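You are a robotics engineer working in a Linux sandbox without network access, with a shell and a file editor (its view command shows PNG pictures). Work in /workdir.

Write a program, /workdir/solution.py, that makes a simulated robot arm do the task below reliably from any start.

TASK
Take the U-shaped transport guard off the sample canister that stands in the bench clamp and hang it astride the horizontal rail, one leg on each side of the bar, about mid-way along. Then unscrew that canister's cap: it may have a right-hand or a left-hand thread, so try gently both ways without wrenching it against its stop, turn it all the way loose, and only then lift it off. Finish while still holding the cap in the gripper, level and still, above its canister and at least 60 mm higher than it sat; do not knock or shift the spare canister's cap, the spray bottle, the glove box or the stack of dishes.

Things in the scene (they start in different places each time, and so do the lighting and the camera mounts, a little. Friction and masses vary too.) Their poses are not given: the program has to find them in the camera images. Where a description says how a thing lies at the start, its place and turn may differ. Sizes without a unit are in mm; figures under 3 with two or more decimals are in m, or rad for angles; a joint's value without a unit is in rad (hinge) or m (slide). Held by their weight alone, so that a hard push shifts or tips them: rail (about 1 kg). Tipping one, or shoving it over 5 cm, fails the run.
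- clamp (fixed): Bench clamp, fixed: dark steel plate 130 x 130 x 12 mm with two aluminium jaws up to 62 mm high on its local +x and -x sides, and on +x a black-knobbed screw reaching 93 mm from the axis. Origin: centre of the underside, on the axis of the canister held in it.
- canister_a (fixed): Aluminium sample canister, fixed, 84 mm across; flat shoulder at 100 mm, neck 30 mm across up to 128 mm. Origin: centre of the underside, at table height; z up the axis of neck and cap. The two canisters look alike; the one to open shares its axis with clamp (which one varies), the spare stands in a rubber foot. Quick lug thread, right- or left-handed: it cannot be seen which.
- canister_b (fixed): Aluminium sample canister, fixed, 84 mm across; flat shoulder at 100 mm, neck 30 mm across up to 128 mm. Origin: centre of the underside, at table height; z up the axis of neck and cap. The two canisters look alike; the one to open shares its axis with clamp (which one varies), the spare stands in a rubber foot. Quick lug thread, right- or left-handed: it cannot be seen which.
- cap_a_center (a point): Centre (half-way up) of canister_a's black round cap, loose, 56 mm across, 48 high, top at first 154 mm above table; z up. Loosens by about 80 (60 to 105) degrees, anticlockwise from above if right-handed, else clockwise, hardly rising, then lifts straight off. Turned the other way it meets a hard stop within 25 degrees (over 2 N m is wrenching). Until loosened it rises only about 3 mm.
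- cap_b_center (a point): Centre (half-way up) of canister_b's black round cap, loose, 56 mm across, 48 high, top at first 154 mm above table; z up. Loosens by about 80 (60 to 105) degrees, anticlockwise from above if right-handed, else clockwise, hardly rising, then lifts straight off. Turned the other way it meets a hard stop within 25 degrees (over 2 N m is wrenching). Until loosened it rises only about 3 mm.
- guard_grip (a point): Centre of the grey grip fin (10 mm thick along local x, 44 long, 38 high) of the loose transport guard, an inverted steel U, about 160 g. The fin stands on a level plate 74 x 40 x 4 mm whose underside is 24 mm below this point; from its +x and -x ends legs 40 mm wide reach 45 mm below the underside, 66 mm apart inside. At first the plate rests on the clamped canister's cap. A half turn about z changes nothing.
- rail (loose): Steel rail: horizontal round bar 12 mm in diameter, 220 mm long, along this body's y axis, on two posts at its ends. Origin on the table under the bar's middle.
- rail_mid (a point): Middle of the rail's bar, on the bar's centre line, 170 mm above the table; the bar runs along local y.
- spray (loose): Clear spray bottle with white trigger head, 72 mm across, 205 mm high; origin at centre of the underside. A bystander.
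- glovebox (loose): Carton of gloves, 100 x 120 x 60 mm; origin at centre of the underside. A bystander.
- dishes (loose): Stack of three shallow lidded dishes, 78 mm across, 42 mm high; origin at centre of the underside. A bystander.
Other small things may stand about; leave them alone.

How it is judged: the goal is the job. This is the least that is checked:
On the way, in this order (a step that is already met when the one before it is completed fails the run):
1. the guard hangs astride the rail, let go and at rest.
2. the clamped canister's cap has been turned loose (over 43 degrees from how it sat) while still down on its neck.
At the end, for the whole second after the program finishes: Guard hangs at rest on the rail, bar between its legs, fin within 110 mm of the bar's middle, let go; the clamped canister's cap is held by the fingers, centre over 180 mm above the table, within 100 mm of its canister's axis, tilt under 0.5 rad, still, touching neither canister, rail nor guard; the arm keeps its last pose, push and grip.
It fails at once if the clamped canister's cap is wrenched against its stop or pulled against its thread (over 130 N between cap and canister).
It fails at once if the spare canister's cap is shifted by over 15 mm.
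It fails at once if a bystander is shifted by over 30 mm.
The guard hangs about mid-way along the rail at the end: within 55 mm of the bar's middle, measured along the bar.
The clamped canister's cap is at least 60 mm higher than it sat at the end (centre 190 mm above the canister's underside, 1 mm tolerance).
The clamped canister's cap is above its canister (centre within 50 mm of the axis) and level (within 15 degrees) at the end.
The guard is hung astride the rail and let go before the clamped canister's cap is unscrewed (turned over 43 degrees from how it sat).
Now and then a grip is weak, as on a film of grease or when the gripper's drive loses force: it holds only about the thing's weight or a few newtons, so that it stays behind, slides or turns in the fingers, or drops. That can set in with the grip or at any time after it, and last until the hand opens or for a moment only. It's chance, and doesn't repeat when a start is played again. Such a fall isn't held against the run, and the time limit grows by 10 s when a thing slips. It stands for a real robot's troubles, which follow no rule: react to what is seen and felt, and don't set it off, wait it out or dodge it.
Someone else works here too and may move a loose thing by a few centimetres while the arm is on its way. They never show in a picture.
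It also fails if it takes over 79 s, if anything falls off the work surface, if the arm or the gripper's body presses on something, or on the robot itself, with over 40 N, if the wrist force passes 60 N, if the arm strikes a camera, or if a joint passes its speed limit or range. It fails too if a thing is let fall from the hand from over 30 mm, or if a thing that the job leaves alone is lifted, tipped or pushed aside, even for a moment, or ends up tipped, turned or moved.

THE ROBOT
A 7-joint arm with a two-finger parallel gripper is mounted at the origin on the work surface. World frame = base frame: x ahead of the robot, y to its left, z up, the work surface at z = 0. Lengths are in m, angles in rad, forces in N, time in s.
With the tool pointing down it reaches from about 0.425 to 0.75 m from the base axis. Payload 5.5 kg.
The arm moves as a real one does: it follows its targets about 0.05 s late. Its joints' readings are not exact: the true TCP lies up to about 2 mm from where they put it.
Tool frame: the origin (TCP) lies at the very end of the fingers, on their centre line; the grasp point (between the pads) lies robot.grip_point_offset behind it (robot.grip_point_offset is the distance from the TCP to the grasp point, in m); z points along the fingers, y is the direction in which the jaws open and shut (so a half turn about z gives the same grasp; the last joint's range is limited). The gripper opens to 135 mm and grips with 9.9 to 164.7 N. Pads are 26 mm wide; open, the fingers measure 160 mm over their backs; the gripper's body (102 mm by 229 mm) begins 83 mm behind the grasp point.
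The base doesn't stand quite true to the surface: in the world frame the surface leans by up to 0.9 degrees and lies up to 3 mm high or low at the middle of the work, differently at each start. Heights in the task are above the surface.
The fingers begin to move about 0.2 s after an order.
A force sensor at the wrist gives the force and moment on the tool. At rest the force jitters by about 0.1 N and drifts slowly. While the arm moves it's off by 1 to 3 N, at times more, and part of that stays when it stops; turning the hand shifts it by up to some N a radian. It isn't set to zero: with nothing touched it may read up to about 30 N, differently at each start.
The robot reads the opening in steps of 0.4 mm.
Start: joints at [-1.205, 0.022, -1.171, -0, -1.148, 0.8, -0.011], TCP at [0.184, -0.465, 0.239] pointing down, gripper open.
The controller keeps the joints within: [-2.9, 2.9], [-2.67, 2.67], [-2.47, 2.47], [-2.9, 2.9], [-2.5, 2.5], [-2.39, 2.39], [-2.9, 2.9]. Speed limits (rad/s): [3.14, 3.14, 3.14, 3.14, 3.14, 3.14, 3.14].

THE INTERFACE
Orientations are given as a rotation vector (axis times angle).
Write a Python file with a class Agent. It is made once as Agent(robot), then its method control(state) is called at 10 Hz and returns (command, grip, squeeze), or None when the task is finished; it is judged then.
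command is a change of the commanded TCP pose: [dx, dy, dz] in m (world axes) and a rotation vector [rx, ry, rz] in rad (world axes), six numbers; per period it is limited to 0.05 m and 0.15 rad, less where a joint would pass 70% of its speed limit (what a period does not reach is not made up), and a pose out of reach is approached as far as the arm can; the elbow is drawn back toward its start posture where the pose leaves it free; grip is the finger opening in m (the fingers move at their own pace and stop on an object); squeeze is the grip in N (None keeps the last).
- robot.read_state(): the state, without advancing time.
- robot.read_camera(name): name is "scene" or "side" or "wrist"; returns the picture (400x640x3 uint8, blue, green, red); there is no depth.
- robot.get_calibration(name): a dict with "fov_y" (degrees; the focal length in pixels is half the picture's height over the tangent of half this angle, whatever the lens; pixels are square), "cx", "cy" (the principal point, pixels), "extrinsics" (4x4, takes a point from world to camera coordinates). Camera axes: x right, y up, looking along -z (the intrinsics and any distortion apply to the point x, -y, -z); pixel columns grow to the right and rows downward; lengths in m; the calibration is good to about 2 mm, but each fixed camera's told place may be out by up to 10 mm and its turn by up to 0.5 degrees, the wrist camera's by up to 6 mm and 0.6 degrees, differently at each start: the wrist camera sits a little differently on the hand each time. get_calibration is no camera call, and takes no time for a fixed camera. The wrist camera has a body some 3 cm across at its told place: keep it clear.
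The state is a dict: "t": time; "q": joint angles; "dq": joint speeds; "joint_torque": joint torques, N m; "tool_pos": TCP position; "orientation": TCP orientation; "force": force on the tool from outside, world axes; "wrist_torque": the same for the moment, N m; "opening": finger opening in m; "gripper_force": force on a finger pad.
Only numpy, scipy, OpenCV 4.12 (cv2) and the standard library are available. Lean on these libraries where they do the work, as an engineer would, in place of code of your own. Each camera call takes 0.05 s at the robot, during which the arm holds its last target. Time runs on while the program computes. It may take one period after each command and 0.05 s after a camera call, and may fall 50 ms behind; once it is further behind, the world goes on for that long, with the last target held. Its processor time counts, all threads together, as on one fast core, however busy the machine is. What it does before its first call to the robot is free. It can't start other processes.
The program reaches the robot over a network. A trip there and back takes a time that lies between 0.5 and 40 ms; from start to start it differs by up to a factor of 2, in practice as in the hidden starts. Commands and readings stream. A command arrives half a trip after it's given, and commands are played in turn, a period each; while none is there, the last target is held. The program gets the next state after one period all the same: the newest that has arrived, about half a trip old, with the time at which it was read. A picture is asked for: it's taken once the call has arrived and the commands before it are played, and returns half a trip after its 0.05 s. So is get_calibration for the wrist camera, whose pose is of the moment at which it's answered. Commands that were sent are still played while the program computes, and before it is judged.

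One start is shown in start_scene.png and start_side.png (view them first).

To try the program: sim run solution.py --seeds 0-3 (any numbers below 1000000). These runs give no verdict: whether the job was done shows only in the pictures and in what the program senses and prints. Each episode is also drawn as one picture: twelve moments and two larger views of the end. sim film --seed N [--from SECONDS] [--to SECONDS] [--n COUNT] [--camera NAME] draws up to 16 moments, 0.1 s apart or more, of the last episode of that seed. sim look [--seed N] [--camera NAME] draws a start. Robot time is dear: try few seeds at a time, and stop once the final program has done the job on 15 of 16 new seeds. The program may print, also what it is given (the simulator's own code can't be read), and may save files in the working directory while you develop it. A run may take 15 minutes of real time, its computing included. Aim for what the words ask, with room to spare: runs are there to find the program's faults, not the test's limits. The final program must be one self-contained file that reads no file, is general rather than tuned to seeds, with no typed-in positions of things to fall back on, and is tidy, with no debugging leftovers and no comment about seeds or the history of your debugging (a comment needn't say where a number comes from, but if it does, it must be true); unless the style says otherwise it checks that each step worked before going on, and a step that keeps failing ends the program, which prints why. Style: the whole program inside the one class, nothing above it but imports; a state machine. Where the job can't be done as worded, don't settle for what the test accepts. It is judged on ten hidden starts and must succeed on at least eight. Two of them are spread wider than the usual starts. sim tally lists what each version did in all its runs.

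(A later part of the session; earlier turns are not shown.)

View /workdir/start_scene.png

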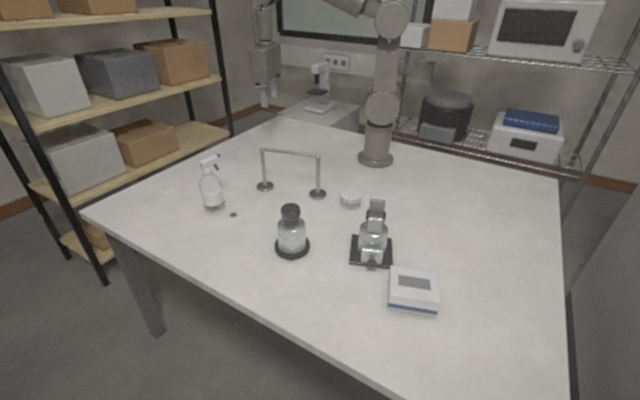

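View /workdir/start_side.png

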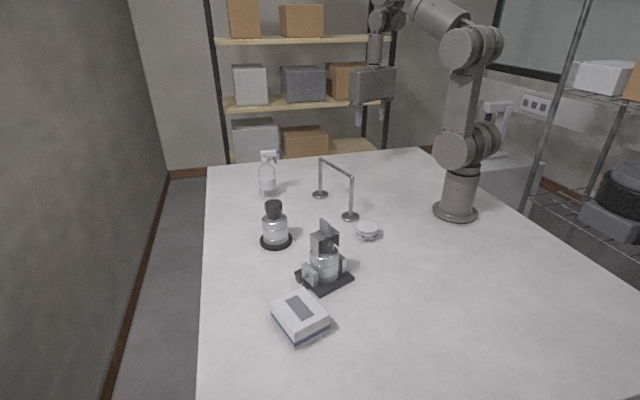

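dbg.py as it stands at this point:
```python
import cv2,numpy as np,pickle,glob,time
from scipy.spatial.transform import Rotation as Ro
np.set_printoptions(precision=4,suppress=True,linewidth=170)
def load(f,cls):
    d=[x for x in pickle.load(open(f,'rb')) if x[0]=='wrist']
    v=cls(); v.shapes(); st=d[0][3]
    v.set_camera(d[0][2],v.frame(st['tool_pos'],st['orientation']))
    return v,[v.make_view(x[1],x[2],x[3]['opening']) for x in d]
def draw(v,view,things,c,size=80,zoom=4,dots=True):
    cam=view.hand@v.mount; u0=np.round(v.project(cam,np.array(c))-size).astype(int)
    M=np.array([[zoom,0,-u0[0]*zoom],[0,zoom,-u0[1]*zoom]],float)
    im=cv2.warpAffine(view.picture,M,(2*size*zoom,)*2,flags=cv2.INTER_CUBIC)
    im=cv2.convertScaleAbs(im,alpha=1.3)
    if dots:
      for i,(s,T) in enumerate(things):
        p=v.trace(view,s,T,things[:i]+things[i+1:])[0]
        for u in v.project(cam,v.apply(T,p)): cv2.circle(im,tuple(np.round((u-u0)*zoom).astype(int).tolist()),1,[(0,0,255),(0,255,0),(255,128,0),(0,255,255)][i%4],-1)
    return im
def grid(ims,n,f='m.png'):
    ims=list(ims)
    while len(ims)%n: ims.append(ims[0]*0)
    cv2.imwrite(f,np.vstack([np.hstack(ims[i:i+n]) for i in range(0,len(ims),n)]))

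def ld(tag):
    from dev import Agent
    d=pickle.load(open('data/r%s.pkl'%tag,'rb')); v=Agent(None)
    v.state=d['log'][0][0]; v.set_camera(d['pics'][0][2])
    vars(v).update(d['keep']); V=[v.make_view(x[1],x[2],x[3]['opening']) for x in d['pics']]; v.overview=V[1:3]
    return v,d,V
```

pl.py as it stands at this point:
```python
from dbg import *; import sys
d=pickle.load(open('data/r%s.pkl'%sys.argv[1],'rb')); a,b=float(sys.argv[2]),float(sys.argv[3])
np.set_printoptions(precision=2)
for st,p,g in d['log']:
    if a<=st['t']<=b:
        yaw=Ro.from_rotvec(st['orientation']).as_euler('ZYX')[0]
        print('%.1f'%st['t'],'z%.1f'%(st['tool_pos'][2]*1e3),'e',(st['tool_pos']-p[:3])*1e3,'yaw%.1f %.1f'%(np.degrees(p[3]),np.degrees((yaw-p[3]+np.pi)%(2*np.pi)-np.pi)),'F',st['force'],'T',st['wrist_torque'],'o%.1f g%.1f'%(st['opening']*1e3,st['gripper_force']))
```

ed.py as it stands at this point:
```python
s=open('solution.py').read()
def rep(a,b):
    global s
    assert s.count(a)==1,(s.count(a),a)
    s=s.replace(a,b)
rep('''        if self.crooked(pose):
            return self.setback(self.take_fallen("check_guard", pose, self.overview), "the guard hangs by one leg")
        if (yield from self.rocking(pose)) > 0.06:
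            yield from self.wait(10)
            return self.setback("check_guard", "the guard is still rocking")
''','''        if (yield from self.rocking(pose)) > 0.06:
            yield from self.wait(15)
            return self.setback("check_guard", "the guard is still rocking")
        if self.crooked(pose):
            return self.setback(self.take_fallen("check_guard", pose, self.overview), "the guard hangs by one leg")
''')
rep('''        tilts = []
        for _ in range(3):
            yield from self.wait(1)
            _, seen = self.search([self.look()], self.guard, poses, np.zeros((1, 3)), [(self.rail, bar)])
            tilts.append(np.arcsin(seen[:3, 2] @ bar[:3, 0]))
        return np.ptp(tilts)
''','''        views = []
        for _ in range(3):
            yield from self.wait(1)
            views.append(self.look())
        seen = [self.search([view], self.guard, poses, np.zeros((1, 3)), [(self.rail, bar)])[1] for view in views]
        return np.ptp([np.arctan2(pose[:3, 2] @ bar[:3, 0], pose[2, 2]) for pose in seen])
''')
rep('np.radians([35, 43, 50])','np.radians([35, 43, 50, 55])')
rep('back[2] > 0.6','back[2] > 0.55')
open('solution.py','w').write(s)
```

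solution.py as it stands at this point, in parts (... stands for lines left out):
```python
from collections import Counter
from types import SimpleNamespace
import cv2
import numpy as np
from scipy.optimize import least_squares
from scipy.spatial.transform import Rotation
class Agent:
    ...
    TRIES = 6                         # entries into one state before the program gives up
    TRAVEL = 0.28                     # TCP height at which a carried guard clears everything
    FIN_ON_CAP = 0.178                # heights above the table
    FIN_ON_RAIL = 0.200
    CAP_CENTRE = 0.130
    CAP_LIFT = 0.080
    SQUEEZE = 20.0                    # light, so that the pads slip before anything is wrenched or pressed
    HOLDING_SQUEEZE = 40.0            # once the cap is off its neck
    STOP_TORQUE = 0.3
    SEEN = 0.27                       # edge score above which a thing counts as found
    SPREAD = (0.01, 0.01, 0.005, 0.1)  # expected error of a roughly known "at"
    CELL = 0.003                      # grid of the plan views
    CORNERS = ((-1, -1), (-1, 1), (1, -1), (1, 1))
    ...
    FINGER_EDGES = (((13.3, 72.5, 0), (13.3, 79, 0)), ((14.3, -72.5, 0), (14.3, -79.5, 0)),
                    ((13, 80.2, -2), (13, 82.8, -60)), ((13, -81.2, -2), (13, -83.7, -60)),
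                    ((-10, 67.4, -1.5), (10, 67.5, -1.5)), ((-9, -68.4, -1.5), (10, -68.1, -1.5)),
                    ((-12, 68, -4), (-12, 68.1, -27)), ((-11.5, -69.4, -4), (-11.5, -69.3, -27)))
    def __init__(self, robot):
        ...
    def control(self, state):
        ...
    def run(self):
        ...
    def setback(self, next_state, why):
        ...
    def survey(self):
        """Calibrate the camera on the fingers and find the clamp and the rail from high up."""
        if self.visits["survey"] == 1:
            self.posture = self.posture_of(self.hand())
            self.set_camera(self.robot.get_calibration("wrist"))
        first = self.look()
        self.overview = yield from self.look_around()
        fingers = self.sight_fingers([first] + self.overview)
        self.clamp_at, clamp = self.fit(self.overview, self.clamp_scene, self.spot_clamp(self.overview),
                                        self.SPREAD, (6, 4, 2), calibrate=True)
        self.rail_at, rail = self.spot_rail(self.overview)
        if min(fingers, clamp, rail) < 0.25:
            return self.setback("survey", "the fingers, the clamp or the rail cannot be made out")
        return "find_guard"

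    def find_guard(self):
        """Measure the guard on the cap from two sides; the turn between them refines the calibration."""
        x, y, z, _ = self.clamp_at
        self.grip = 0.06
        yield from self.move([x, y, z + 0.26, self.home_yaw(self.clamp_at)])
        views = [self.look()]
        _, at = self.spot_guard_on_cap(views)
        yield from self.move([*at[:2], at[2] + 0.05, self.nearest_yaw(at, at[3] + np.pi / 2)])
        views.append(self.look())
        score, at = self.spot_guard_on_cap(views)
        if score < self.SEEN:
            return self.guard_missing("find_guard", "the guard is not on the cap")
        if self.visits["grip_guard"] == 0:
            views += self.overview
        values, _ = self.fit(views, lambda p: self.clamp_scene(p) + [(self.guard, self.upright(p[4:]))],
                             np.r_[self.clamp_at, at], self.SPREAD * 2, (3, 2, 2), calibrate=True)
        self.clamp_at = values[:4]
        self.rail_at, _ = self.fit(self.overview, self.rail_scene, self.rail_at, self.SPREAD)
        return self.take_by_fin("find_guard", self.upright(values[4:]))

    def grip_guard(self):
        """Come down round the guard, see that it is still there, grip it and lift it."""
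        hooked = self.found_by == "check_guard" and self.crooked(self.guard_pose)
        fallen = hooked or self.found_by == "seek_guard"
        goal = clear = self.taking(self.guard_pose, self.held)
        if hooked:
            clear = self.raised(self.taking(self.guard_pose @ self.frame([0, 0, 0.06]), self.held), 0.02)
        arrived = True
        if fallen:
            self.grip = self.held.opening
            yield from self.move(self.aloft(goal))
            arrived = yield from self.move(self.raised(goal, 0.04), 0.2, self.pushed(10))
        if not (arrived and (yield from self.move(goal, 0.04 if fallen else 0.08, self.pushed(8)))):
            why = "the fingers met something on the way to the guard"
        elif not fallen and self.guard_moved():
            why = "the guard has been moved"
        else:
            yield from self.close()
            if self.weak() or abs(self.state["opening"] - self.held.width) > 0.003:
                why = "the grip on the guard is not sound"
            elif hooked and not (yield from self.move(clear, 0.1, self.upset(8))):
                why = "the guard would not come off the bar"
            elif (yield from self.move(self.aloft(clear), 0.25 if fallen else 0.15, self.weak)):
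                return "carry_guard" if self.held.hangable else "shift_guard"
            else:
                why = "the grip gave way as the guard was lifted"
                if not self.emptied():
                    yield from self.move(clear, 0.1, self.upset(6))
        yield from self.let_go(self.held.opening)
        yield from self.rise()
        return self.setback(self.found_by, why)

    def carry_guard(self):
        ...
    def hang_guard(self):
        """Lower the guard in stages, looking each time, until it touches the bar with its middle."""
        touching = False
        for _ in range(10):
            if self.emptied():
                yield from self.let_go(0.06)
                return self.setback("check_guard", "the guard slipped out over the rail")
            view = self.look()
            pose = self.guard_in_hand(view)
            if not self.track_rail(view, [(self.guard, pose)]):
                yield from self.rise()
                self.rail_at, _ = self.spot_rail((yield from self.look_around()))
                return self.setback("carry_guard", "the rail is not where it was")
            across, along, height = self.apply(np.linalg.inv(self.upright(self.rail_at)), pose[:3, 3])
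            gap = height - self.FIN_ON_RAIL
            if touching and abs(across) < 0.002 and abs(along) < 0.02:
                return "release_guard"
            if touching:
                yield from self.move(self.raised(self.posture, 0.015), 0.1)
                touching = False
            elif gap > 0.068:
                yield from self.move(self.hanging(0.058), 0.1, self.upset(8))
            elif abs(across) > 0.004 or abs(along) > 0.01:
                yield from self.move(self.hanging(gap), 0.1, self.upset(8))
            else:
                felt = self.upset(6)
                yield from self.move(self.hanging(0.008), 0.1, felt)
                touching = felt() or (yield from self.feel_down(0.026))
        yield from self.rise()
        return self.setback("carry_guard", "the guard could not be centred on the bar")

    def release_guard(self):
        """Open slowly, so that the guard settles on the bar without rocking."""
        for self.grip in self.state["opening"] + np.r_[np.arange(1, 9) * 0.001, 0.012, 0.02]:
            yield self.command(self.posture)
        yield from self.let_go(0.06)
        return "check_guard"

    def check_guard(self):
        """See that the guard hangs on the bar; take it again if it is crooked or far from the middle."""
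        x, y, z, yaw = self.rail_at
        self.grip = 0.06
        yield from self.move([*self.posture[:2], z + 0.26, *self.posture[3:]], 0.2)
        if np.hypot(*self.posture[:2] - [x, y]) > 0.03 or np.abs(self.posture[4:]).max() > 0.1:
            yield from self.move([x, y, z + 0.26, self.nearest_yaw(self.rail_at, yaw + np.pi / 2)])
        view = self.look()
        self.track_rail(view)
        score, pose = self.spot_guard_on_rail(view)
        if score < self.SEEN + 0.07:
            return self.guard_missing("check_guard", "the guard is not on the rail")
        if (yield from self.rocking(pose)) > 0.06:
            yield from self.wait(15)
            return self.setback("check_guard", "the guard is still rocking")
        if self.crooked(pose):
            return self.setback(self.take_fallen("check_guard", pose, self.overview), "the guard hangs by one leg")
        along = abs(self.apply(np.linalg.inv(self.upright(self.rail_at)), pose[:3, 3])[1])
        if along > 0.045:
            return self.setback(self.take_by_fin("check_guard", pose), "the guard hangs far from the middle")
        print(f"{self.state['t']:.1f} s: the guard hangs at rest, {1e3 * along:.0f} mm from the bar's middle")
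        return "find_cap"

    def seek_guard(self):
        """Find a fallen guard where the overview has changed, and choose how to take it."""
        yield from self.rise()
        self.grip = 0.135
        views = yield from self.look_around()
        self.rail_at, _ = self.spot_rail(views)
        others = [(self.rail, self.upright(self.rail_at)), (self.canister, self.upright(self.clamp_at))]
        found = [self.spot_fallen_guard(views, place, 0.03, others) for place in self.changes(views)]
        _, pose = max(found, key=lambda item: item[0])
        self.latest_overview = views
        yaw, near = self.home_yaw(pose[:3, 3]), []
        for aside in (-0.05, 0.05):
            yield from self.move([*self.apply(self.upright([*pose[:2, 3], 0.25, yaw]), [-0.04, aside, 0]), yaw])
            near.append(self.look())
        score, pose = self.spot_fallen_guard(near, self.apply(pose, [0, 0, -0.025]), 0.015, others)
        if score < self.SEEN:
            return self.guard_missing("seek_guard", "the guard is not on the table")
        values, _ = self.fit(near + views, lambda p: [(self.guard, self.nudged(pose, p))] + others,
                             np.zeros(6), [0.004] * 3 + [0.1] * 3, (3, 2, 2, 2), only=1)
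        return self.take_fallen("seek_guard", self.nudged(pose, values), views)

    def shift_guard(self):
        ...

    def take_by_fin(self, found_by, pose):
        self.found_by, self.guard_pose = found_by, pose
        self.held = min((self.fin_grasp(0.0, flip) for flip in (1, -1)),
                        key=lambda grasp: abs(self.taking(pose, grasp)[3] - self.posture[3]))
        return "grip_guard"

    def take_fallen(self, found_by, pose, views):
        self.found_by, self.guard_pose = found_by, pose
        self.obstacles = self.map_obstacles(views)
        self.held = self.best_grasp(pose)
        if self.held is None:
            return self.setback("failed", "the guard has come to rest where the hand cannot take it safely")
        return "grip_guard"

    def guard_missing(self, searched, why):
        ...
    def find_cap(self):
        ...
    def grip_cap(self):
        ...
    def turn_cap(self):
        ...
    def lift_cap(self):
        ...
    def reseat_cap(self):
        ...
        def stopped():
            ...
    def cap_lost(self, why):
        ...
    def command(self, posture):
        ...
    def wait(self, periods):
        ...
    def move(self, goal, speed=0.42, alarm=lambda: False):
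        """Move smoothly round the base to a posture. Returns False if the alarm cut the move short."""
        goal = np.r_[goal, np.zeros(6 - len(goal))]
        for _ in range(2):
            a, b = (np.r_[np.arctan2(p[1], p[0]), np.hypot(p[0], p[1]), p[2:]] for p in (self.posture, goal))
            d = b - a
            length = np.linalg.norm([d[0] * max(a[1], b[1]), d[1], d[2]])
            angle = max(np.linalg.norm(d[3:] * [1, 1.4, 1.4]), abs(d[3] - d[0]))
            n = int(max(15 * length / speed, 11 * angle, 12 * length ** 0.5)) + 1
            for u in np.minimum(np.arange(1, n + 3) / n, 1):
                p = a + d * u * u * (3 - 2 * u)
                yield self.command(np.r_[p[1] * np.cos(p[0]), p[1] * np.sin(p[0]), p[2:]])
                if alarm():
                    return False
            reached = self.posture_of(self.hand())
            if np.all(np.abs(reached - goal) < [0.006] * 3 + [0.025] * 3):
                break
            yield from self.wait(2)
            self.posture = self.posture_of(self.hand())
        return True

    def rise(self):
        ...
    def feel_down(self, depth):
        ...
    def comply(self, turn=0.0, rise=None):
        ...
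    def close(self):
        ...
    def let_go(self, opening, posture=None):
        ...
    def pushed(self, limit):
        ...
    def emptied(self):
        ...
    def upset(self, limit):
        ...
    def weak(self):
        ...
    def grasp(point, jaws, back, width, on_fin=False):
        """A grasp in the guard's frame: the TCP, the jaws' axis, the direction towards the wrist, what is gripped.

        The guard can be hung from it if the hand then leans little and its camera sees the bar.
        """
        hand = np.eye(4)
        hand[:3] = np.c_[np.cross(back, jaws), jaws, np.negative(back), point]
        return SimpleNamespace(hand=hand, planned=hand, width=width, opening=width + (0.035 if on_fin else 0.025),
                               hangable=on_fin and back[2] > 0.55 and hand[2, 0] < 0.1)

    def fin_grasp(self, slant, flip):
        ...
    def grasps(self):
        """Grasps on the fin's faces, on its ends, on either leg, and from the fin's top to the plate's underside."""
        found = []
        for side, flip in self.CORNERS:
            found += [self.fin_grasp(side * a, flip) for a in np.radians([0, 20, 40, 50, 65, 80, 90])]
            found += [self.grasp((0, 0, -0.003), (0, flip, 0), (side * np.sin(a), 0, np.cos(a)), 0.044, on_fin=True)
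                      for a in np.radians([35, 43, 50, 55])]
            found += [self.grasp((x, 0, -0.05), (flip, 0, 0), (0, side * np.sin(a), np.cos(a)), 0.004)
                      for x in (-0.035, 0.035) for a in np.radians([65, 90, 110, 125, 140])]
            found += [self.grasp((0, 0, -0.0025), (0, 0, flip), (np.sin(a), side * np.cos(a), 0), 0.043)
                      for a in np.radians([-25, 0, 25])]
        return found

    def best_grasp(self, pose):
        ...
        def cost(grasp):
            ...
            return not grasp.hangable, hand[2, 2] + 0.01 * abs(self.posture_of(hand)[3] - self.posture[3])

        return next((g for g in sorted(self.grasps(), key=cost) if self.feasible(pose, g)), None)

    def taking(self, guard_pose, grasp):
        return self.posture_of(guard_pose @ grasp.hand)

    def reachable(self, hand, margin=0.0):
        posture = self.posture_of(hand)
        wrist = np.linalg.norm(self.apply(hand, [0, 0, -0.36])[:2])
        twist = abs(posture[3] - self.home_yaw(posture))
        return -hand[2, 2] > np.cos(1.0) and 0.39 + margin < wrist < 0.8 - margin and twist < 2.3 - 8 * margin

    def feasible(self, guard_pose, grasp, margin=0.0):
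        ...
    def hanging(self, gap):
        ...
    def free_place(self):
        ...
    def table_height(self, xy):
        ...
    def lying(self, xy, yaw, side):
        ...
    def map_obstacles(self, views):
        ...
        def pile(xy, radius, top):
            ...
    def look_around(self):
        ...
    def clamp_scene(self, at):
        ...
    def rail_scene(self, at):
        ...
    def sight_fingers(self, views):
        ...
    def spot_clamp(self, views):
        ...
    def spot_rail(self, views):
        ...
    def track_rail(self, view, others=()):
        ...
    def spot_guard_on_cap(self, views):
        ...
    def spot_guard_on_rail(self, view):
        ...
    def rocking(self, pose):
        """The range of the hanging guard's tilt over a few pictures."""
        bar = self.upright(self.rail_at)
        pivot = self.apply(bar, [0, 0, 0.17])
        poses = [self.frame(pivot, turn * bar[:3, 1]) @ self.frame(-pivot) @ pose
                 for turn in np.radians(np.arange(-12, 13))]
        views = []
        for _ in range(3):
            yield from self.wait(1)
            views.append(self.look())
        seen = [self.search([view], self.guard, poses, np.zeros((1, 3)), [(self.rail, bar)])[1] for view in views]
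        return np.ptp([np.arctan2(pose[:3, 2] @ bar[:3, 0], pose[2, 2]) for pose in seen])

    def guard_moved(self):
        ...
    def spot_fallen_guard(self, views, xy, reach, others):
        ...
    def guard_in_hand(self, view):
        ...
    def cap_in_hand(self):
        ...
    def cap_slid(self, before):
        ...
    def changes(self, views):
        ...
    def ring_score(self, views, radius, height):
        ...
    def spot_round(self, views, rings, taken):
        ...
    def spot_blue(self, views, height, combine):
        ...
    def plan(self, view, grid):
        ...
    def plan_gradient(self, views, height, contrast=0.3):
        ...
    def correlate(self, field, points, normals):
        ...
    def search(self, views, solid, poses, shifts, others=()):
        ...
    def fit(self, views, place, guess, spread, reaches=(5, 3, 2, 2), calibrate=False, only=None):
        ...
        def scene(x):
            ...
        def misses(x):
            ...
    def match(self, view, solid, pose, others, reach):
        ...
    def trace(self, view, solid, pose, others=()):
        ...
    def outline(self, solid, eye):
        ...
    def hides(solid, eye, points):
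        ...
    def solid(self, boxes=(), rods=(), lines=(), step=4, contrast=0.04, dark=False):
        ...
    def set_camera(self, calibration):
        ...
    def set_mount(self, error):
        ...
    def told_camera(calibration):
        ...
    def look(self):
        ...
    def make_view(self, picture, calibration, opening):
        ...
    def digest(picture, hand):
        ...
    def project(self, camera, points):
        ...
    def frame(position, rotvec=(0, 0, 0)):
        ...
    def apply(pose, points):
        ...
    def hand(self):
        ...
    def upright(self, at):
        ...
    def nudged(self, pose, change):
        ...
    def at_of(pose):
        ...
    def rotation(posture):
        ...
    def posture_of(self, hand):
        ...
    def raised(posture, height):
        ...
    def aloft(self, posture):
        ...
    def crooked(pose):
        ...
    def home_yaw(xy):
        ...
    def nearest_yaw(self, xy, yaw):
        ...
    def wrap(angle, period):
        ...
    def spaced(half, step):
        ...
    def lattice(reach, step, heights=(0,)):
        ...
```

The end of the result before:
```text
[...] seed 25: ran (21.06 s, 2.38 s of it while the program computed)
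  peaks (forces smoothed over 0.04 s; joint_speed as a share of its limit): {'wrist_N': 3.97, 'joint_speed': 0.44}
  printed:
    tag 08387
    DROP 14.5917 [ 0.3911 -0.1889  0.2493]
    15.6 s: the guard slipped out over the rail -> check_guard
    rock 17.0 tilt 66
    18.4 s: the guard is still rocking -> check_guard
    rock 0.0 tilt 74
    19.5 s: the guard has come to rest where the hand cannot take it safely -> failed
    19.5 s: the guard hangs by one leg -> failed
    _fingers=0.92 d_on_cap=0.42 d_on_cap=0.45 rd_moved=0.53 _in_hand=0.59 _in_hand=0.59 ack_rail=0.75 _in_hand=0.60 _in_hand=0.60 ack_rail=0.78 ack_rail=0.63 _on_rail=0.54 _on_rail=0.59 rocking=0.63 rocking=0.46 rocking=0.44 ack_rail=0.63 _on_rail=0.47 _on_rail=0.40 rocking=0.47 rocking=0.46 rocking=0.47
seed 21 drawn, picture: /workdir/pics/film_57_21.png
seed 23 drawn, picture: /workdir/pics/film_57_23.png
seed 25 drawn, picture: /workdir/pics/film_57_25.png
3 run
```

```bash
cd /workdir && sed -i 's/for turn in np.radians(np.arange(-12, 13))\]/for turn in np.radians(np.r_[-39:-9:3, -9:10, 12:40:3])]/' solution.py && grep -n "np.r_\[-39" solution.py; cat solution.py tail.py > dev.py; cat dev.py dropA.py > dA.py; sim run dA.py --seeds 21
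```

```text
668:                 for turn in np.radians(np.r_[-39:-9:3, -9:10, 12:40:3])]
seed 21: stopped at 26.95 s: the program stopped with an error, or used up its computing time (26.95 s, 2.45 s of it while the program computed)
  peaks (forces smoothed over 0.04 s; joint_speed as a share of its limit): {'wrist_N': 5.71, 'joint_speed': 0.39}
  printed:
    Traceback (most recent call last):
      File "/workdir/dA.py", line 1078, in control
        r=super().control(state)
      File "/workdir/dA.py", line 1065, in control
        r=super().control(state)
      File "/workdir/dA.py", line 64, in control
        return next(self.machine, None)
      File "/workdir/dA.py", line 73, in run
        name = yield from getattr(self, name)()
               ^^^^^^^^^^^^^^^^^^^^^^^^^^^^^^^^
      File "/workdir/dA.py", line 240, in shift_guard
        pose = self.free_place()
      File "/workdir/dA.py", line 531, in free_place
        grid, fields = self.plan_gradient(self.latest_overview, 0.0)
                                          ^^^^^^^^^^^^^^^^^^^^
    AttributeError: 'Agent' object has no attribute 'latest_overview'
    tag 51527
    DROP 14.3333 [ 0.5465 -0.1963  0.2515]
    15.3 s: the guard slipped out over the rail -> check_guard
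    rock 9.0 tilt 98
    18.2 s: the guard is still rocking -> check_guard
    rock 1.0 tilt 70
    19.4 s: the guard hangs by one leg -> grip_guard
seed 21 drawn, picture: /workdir/pics/film_58_21.png
1 run
```

```bash
cd /workdir && cat > ed.py <<'EOF'
s=open('solution.py').read()
def rep(a,b):
    global s
    assert s.count(a)==1,(s.count(a),a)
    s=s.replace(a,b)
rep('''                return "carry_guard" if self.held.hangable else "shift_guard"
''','''                return "carry_guard" if self.held.hangable else "right_guard" if hooked else "shift_guard"
''')
rep('''    def release_guard(self):''','''    def right_guard(self):
        """Set an unhooked guard upright on the bar by feel, in a grasp from which the camera cannot follow the rail."""
        if not all(self.feasible(self.pose_held(self.hanging(gap)), self.held) for gap in (0.078, 0.0)):
            return self.setback("failed", "there is no room for the hand to set the guard upright")
        if (yield from self.move(self.hanging(0.078), 0.35, self.emptied)):
            if (yield from self.move(self.hanging(0.012), 0.1, self.upset(8))) and (yield from self.feel_down(0.026)):
                return "release_guard"
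        if self.emptied():
            return self.setback("check_guard", "the guard slipped out over the rail")
        yield from self.rise()
        return self.setback("right_guard", "the guard did not come down on the bar")

    def release_guard(self):''')
rep('''    def reachable(self''','''    def pose_held(self, posture):
        return self.frame(posture[:3], self.rotation(posture).as_rotvec()) @ np.linalg.inv(self.held.hand)

    def reachable(self''')
rep('''        yield from self.let_go(0.06)
        return "check_guard"
''','''        yield from self.let_go(self.held.width + 0.05)
        return "check_guard"
''')
rep('''        self.grip = 0.06
        yield from self.move([*self.posture[:2], z + 0.26, *self.posture[3:]], 0.2)''','''        self.grip = max(self.grip, 0.06)
        yield from self.move([*self.posture[:2], z + 0.26, *self.posture[3:]], 0.2)''')
open('solution.py','w').write(s)
EOF
python3 ed.py; awk 'length>120' solution.py; cat solution.py tail.py > dev.py; cat dev.py dropA.py > dA.py; sim run dA.py --seeds 21
```

```text
seed 21: ran (28.36 s, 2.34 s of it while the program computed)
  peaks (forces smoothed over 0.04 s; joint_speed as a share of its limit): {'wrist_N': 5.34, 'joint_speed': 0.38}
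  printed:
    tag 51527
    DROP 14.225 [ 0.5463 -0.1981  0.2514]
    15.2 s: the guard slipped out over the rail -> check_guard
    rock 9.0 tilt 98
    18.1 s: the guard is still rocking -> check_guard
    rock 3.0 tilt 74
    19.3 s: the guard hangs by one leg -> grip_guard
    27.0 s: there is no room for the hand to set the guard upright -> failed
    _fingers=0.92 d_on_cap=0.54 d_on_cap=0.48 rd_moved=0.56 _in_hand=0.66 _in_hand=0.66 ack_rail=0.74 _in_hand=0.67 _in_hand=0.67 ack_rail=0.75 ack_rail=0.61 _on_rail=0.65 _on_rail=0.53 rocking=0.63 rocking=0.57 rocking=0.55 ack_rail=0.63 _on_rail=0.52 _on_rail=0.53 rocking=0.58 rocking=0.56 rocking=0.53
seed 21 drawn, picture: /workdir/pics/film_59_21.png
1 run
```

```bash
cd /workdir && cat > t12.py <<'EOF'
from dbg import *
v,d,V=ld('51527'); p=v.guard_pose; v.posture=d['log'][-1][1]
print(v.mount, v.rail_at, v.posture)
for g in v.grasps():
    if g.width==.044 and v.feasible(p,g):
        v.held=g; print('take',v.taking(p,g),g.hangable)
        for gap in (.078,0):
            h=v.hanging(gap); P=v.pose_held(h); hand=P@g.hand
            parts = (((0, 0, -0.047), (0.013, g.opening / 2 + 0.016, 0.047)),((0, 0, -0.165), (0.051, 0.115, 0.071)),((0, 0, -0.33), (0.055, 0.055, 0.1)),(v.mount[:3, 3], (0.025, 0.025, 0.025)))
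            pts=v.apply(np.linalg.inv(hand),v.obstacles); G=[np.linalg.norm(np.maximum(np.abs(pts - c) - half, 0), axis=1) for c,half in parts]
            print('  ',h,v.reachable(hand),[(round(x.min(),3),v.obstacles[x.argmin()].round(2).tolist()) for x in G], v.apply(hand,v.mount[:3,3]))
EOF
python3 t12.py
```

```text
[[-0.0074 -0.9613 -0.2753  0.0856]
 [ 1.     -0.0052 -0.0084  0.0036]
 [ 0.0066 -0.2753  0.9613 -0.1926]
 [ 0.      0.      0.      1.    ]] [ 0.5465 -0.1943  0.0041 -0.2291] [ 0.4569 -0.1816  0.28    2.9125  0.3316  0.    ]
take [ 0.5131 -0.1947  0.1556  2.9125  0.4189 -0.    ] False
   [ 0.5465 -0.1943  0.2791  2.9125 -0.8727 -0.    ] False [(np.float64(0.089), [0.55, -0.17, 0.18]), (np.float64(0.158), [0.58, -0.09, 0.18]), (np.float64(0.294), [0.54, -0.21, 0.18]), (np.float64(0.269), [0.54, -0.21, 0.18])] [ 0.6374 -0.2118  0.4685]
   [ 0.5465 -0.1943  0.2011  2.9125 -0.8727 -0.    ] False [(np.float64(0.014), [0.55, -0.17, 0.18]), (np.float64(0.105), [0.58, -0.09, 0.18]), (np.float64(0.243), [0.54, -0.21, 0.18]), (np.float64(0.197), [0.55, -0.17, 0.18])] [ 0.6374 -0.2118  0.3905]
take [ 0.5131 -0.1947  0.1556  2.9125  0.3316 -0.    ] False
   [ 0.5465 -0.1943  0.2791  2.9125 -0.9599 -0.    ] False [(np.float64(0.089), [0.53, -0.25, 0.18]), (np.float64(0.152), [0.53, -0.3, 0.18]), (np.float64(0.288), [0.53, -0.25, 0.18]), (np.float64(0.265), [0.54, -0.21, 0.18])] [ 0.6531 -0.2154  0.4597]
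   [ 0.5465 -0.1943  0.2011  2.9125 -0.9599 -0.    ] False [(np.float64(0.013), [0.53, -0.25, 0.18]), (np.float64(0.103), [0.53, -0.3, 0.18]), (np.float64(0.242), [0.53, -0.25, 0.18]), (np.float64(0.196), [0.54, -0.21, 0.18])] [ 0.6531 -0.2154  0.3817]
```

```bash
cd /workdir && cat > ed.py <<'EOF'
s=open('solution.py').read()
def rep(a,b):
    global s
    assert s.count(a)==1,(s.count(a),a)
    s=s.replace(a,b)
rep(''' else "right_guard" if hooked else "shift_guard"''',''' else "shift_guard"''')
s=s[:s.index('    def right_guard')]+s[s.index('    def release_guard'):]
s=s[:s.index('    def pose_held')]+s[s.index('    def reachable'):]
rep('back[2] > 0.55 and hand[2, 0] < 0.1)','back[2] > 0.55 and (hand[2, 0] < 0.1 or jaws[0] == 0))')
rep('''            self.posture = self.posture_of(self.hand())
            self.set_camera''','''            self.posture = self.posture_of(self.hand())
            self.set_camera''')
rep('''        self.overview = yield from self.look_around()
''','''        self.overview = self.latest_overview = yield from self.look_around()
''')
rep('self.take_fallen("check_guard", pose, self.overview)','self.take_fallen("check_guard", pose)')
rep('self.take_fallen("seek_guard", self.nudged(pose, values), views)','self.take_fallen("seek_guard", self.nudged(pose, values))')
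rep('def take_fallen(self, found_by, pose, views):','def take_fallen(self, found_by, pose):')
rep('self.obstacles = self.map_obstacles(views)','self.obstacles = self.map_obstacles(self.latest_overview)')
open('solution.py','w').write(s)
EOF
python3 ed.py; awk 'length>120' solution.py; python3 -m pyflakes solution.py; cat solution.py tail.py > dev.py; cat dev.py dropA.py > dA.py; sim run dA.py --seeds 21
```

```text
seed 21: ran (66.8 s, 5.53 s of it while the program computed)
  peaks (forces smoothed over 0.04 s; joint_speed as a share of its limit): {'wrist_N': 6.15, 'joint_speed': 0.71}
  printed:
    tag 51527
    DROP 14.3167 [ 0.5465 -0.1963  0.2515]
    15.3 s: the guard slipped out over the rail -> check_guard
    rock 15.0 tilt 98
    18.2 s: the guard is still rocking -> check_guard
    rock 1.0 tilt 70
    19.3 s: the guard hangs by one leg -> grip_guard
    34.7 s: the rail is not where it was -> carry_guard
    42.2 s: the rail is not where it was -> carry_guard
    49.7 s: the rail is not where it was -> carry_guard
    57.3 s: the rail is not where it was -> carry_guard
    64.8 s: the rail is not where it was -> carry_guard
    64.8 s: carry_guard keeps failing (the rail is not where it was) -> failed
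    _fingers=0.92 d_on_cap=0.54 d_on_cap=0.52 rd_moved=0.57 _in_hand=0.65 _in_hand=0.63 ack_rail=0.75 _in_hand=0.66 _in_hand=0.65 ack_rail=0.76 ack_rail=0.58 _on_rail=0.64 _on_rail=0.53 rocking=0.58 rocking=0.56 rocking=0.48 ack_rail=0.67 _on_rail=0.53 _on_rail=0.45 rocking=0.52 rocking=0.52 rocking=0.52 _in_hand=0.63 _in_hand=0.48 ack_rail=0.00 _in_hand=0.65 _in_hand=0.62 ack_rail=0.00 _in_hand=0.62 _in_hand=0.59 ack_rail=0.00 _in_hand=0.62 _in_hand=0.59 ack_rail=0.00 _in_hand=0.64 _in_hand=0.62 ack_rail=0.00
seed 21 drawn, picture: /workdir/pics/film_60_21.png
1 run
```

```bash
cd /workdir && python3 - <<'EOF'
from dbg import *
v,d,V=ld('51527')
print([round(x[3]['t'],1) for x in d['pics']])
ims=[x[1] for x in d['pics'] if 33<x[3]['t']<43][:4]; grid(ims,2)
EOF
python3 pl.py 51527 26 35 | cut -c1-100 | awk 'NR%4==0'
```

View /workdir/m.png

```text
[0.0, 2.2, 4.0, 6.0, 7.0, 9.0, 13.7, 14.5, 15.7, 16.1, 16.3, 16.5, 18.5, 18.9, 19.1, 19.3, 30.0, 32.9, 34.7, 38.6, 40.4, 42.2, 46.1, 47.9, 49.7, 53.7, 55.5, 57.3, 61.2, 63.0, 64.8]
26.3 z199.3 e [ -1.2    0.15 -27.96] yaw166.9 -0.0 F [-4.82  4.01 -5.31] T [-0.01  0.49 -0.06] o43.4
26.7 z275.3 e [-1.53  0.58 -4.75] yaw166.9 0.3 F [-6.02  4.65 -0.77] T [ 0.    0.44 -0.06] o43.4 g20
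27.1 z279.9 e [-6.19  2.14 -0.08] yaw166.9 -0.1 F [-5.31  4.24 -1.54] T [-0.1   0.43 -0.09] o43.4 g2
27.5 z280.2 e [-12.52   3.8    0.48] yaw166.9 -0.1 F [-5.47  4.23 -2.52] T [-0.11  0.03 -0.04] o43.4
27.9 z280.7 e [-13.64   2.43   1.21] yaw166.9 0.1 F [-5.63  4.89 -2.79] T [-0.24 -0.71 -0.  ] o43.4 
28.3 z278.8 e [-16.54   0.82  -0.52] yaw166.9 -0.1 F [-3.36  4.14 -0.36] T [-0.41 -1.34  0.05] o43.4
28.7 z256.0 e [-57.55  18.81 -23.22] yaw166.9 -0.1 F [-5.18  4.71 -2.76] T [-0.39 -1.62 -0.03] o43.4
29.1 z254.1 e [-61.4   21.19 -25.07] yaw166.9 -0.1 F [-5.26  4.65 -2.32] T [-0.36 -1.56 -0.  ] o43.4
29.5 z250.8 e [-68.4   26.43 -28.37] yaw166.9 -0.9 F [-4.83  4.7  -0.39] T [-0.39 -1.53  0.02] o43.4
29.9 z250.5 e [-75.79  33.23 -28.7 ] yaw166.9 -0.5 F [-5.36  4.88 -1.92] T [-0.41 -1.68 -0.02] o43.4
30.4 z269.8 e [ -1.23   1.01 -10.24] yaw166.4 0.5 F [-5.37  4.83 -0.74] T [-0.32 -1.47 -0.04] o43.4 
30.8 z282.4 e [-11.9    4.85 -13.24] yaw165.7 0.7 F [-5.62  6.03 -2.43] T [-0.31 -1.58 -0.05] o43.4 
31.2 z321.8 e [-16.82   6.27 -25.71] yaw163.5 0.9 F [-6.13  4.35 -2.94] T [-0.38 -1.28 -0.01] o43.4 
31.6 z380.0 e [-16.75   5.56 -23.68] yaw161.1 0.9 F [-5.49  4.77 -1.93] T [-0.23 -0.58 -0.03] o43.4 
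32.0 z423.1 e [-11.21   1.86  -6.92] yaw159.9 0.3 F [-5.77  4.76 -1.26] T [-0.08 -0.08 -0.06] o43.4 
32.4 z425.7 e [-7.39  1.41 -4.28] yaw159.9 0.0 F [-4.91  4.57 -2.34] T [-0.1  -0.04 -0.05] o43.4 g20
32.8 z431.3 e [ 0.1  -0.8   1.32] yaw159.9 -0.1 F [-4.34  4.67 -1.76] T [-0.12 -0.11 -0.05] o43.4 g2
33.3 z432.2 e [-10.48 -43.43   2.23] yaw167.0 -4.6 F [-4.74  3.78 -2.56] T [-0.21  0.01 -0.05] o43.4
33.7 z431.1 e [  0.68 -66.94   1.07] yaw182.0 -6.9 F [-3.69  3.12 -2.95] T [-0.15 -0.06  0.01] o43.4
34.1 z429.5 e [ 14.52 -49.59  -0.55] yaw195.9 -5.3 F [-5.3   5.6  -2.13] T [-0.08 -0.06  0.09] o43.4
34.5 z428.3 e [ 3.54 -2.62 -1.73] yaw200.1 -0.4 F [-5.49  5.71 -2.69] T [-0.    0.02  0.13] o43.4 g2
```

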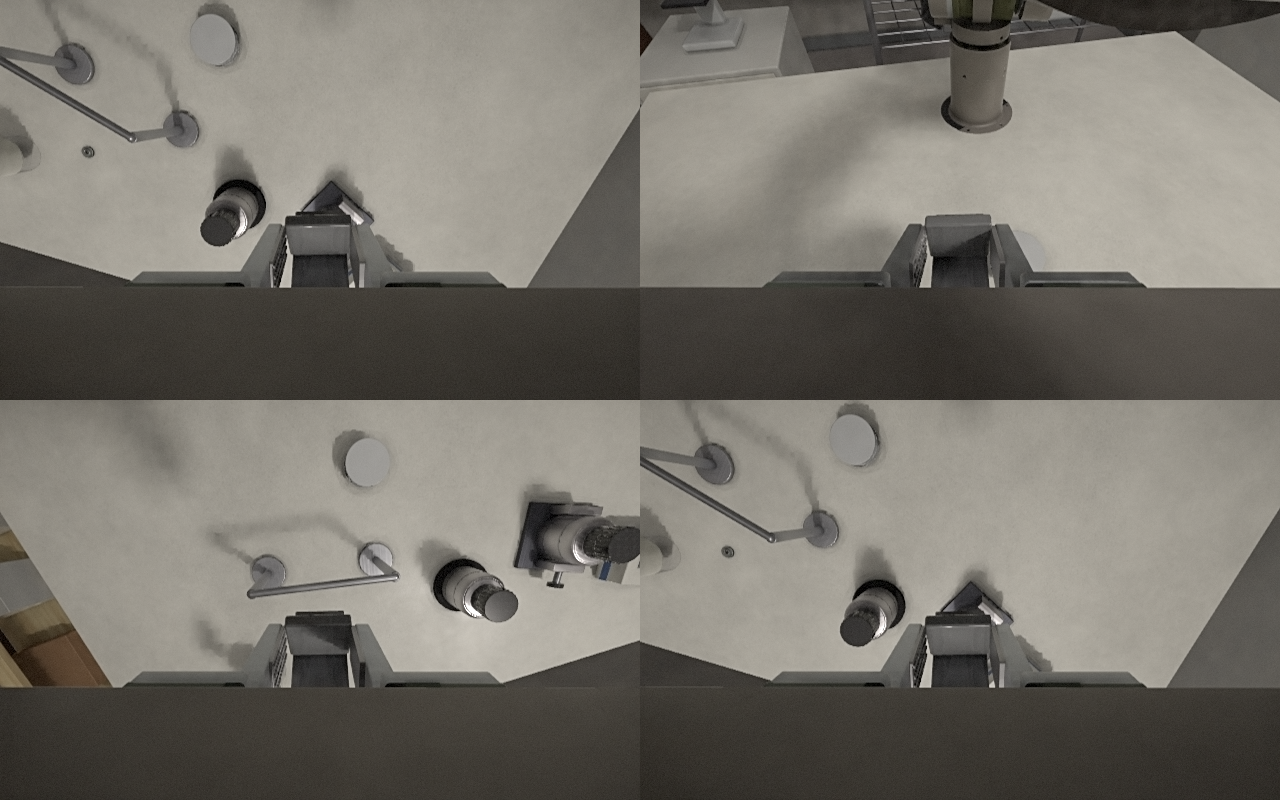

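```bash
cd /workdir && cat > ed.py <<'EOF'
s=open('solution.py').read()
def rep(a,b):
    global s
    assert s.count(a)==1,(s.count(a),a)
    s=s.replace(a,b)
rep('back[2] > 0.55 and (hand[2, 0] < 0.1 or jaws[0] == 0))','back[2] > 0.6 and hand[2, 0] < 0.1)')
rep('np.radians([35, 43, 50, 55])','np.radians([35, 43, 50])')
rep('''        if self.held is None:
            return self.setback("failed", "the guard has come''','''        if self.held is None or (found_by == "check_guard" and not self.held.hangable):
            return self.setback("failed", "the guard has come''')
open('solution.py','w').write(s)
EOF
python3 ed.py; awk 'length>120' solution.py; python3 -m pyflakes solution.py; cat solution.py tail.py > dev.py; sim run solution.py --seeds 100-103
```

```text
seed 100: ran (35.22 s, 2.0 s of it while the program computed)
  peaks (forces smoothed over 0.04 s; joint_speed as a share of its limit): {'wrist_N': 13.29, 'joint_speed': 0.43}
  printed:
    19.4 s: the guard hangs at rest, 6 mm from the bar's middle
    33.9 s: done; the guard hangs on the rail and the cap is held up
seed 101: ran (39.23 s, 2.13 s of it while the program computed)
  peaks (forces smoothed over 0.04 s; joint_speed as a share of its limit): {'wrist_N': 7.86, 'joint_speed': 0.43}
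  printed:
    21.7 s: the guard hangs at rest, 3 mm from the bar's middle
    37.9 s: done; the guard hangs on the rail and the cap is held up
seed 102: ran (40.39 s, 2.17 s of it while the program computed)
  peaks (forces smoothed over 0.04 s; joint_speed as a share of its limit): {'wrist_N': 10.19, 'joint_speed': 0.44}; upsets: ['rail was moved 26 mm at 14.7 s']
  printed:
    21.1 s: the guard hangs at rest, 5 mm from the bar's middle
    28.0 s: the cap slips in the fingers -> grip_cap
    39.1 s: done; the guard hangs on the rail and the cap is held up
seed 103: ran (39.29 s, 2.17 s of it while the program computed)
  peaks (forces smoothed over 0.04 s; joint_speed as a share of its limit): {'wrist_N': 9.31, 'joint_speed': 0.43}; upsets: ['rail was moved 18 mm at 16.5 s']
  printed:
    23.0 s: the guard hangs at rest, 2 mm from the bar's middle
    38.0 s: done; the guard hangs on the rail and the cap is held up
seed 100 drawn, picture: /workdir/pics/film_64_100.png
seed 101 drawn, picture: /workdir/pics/film_64_101.png
seed 102 drawn, picture: /workdir/pics/film_64_102.png
seed 103 drawn, picture: /workdir/pics/film_64_103.png
4 run
```

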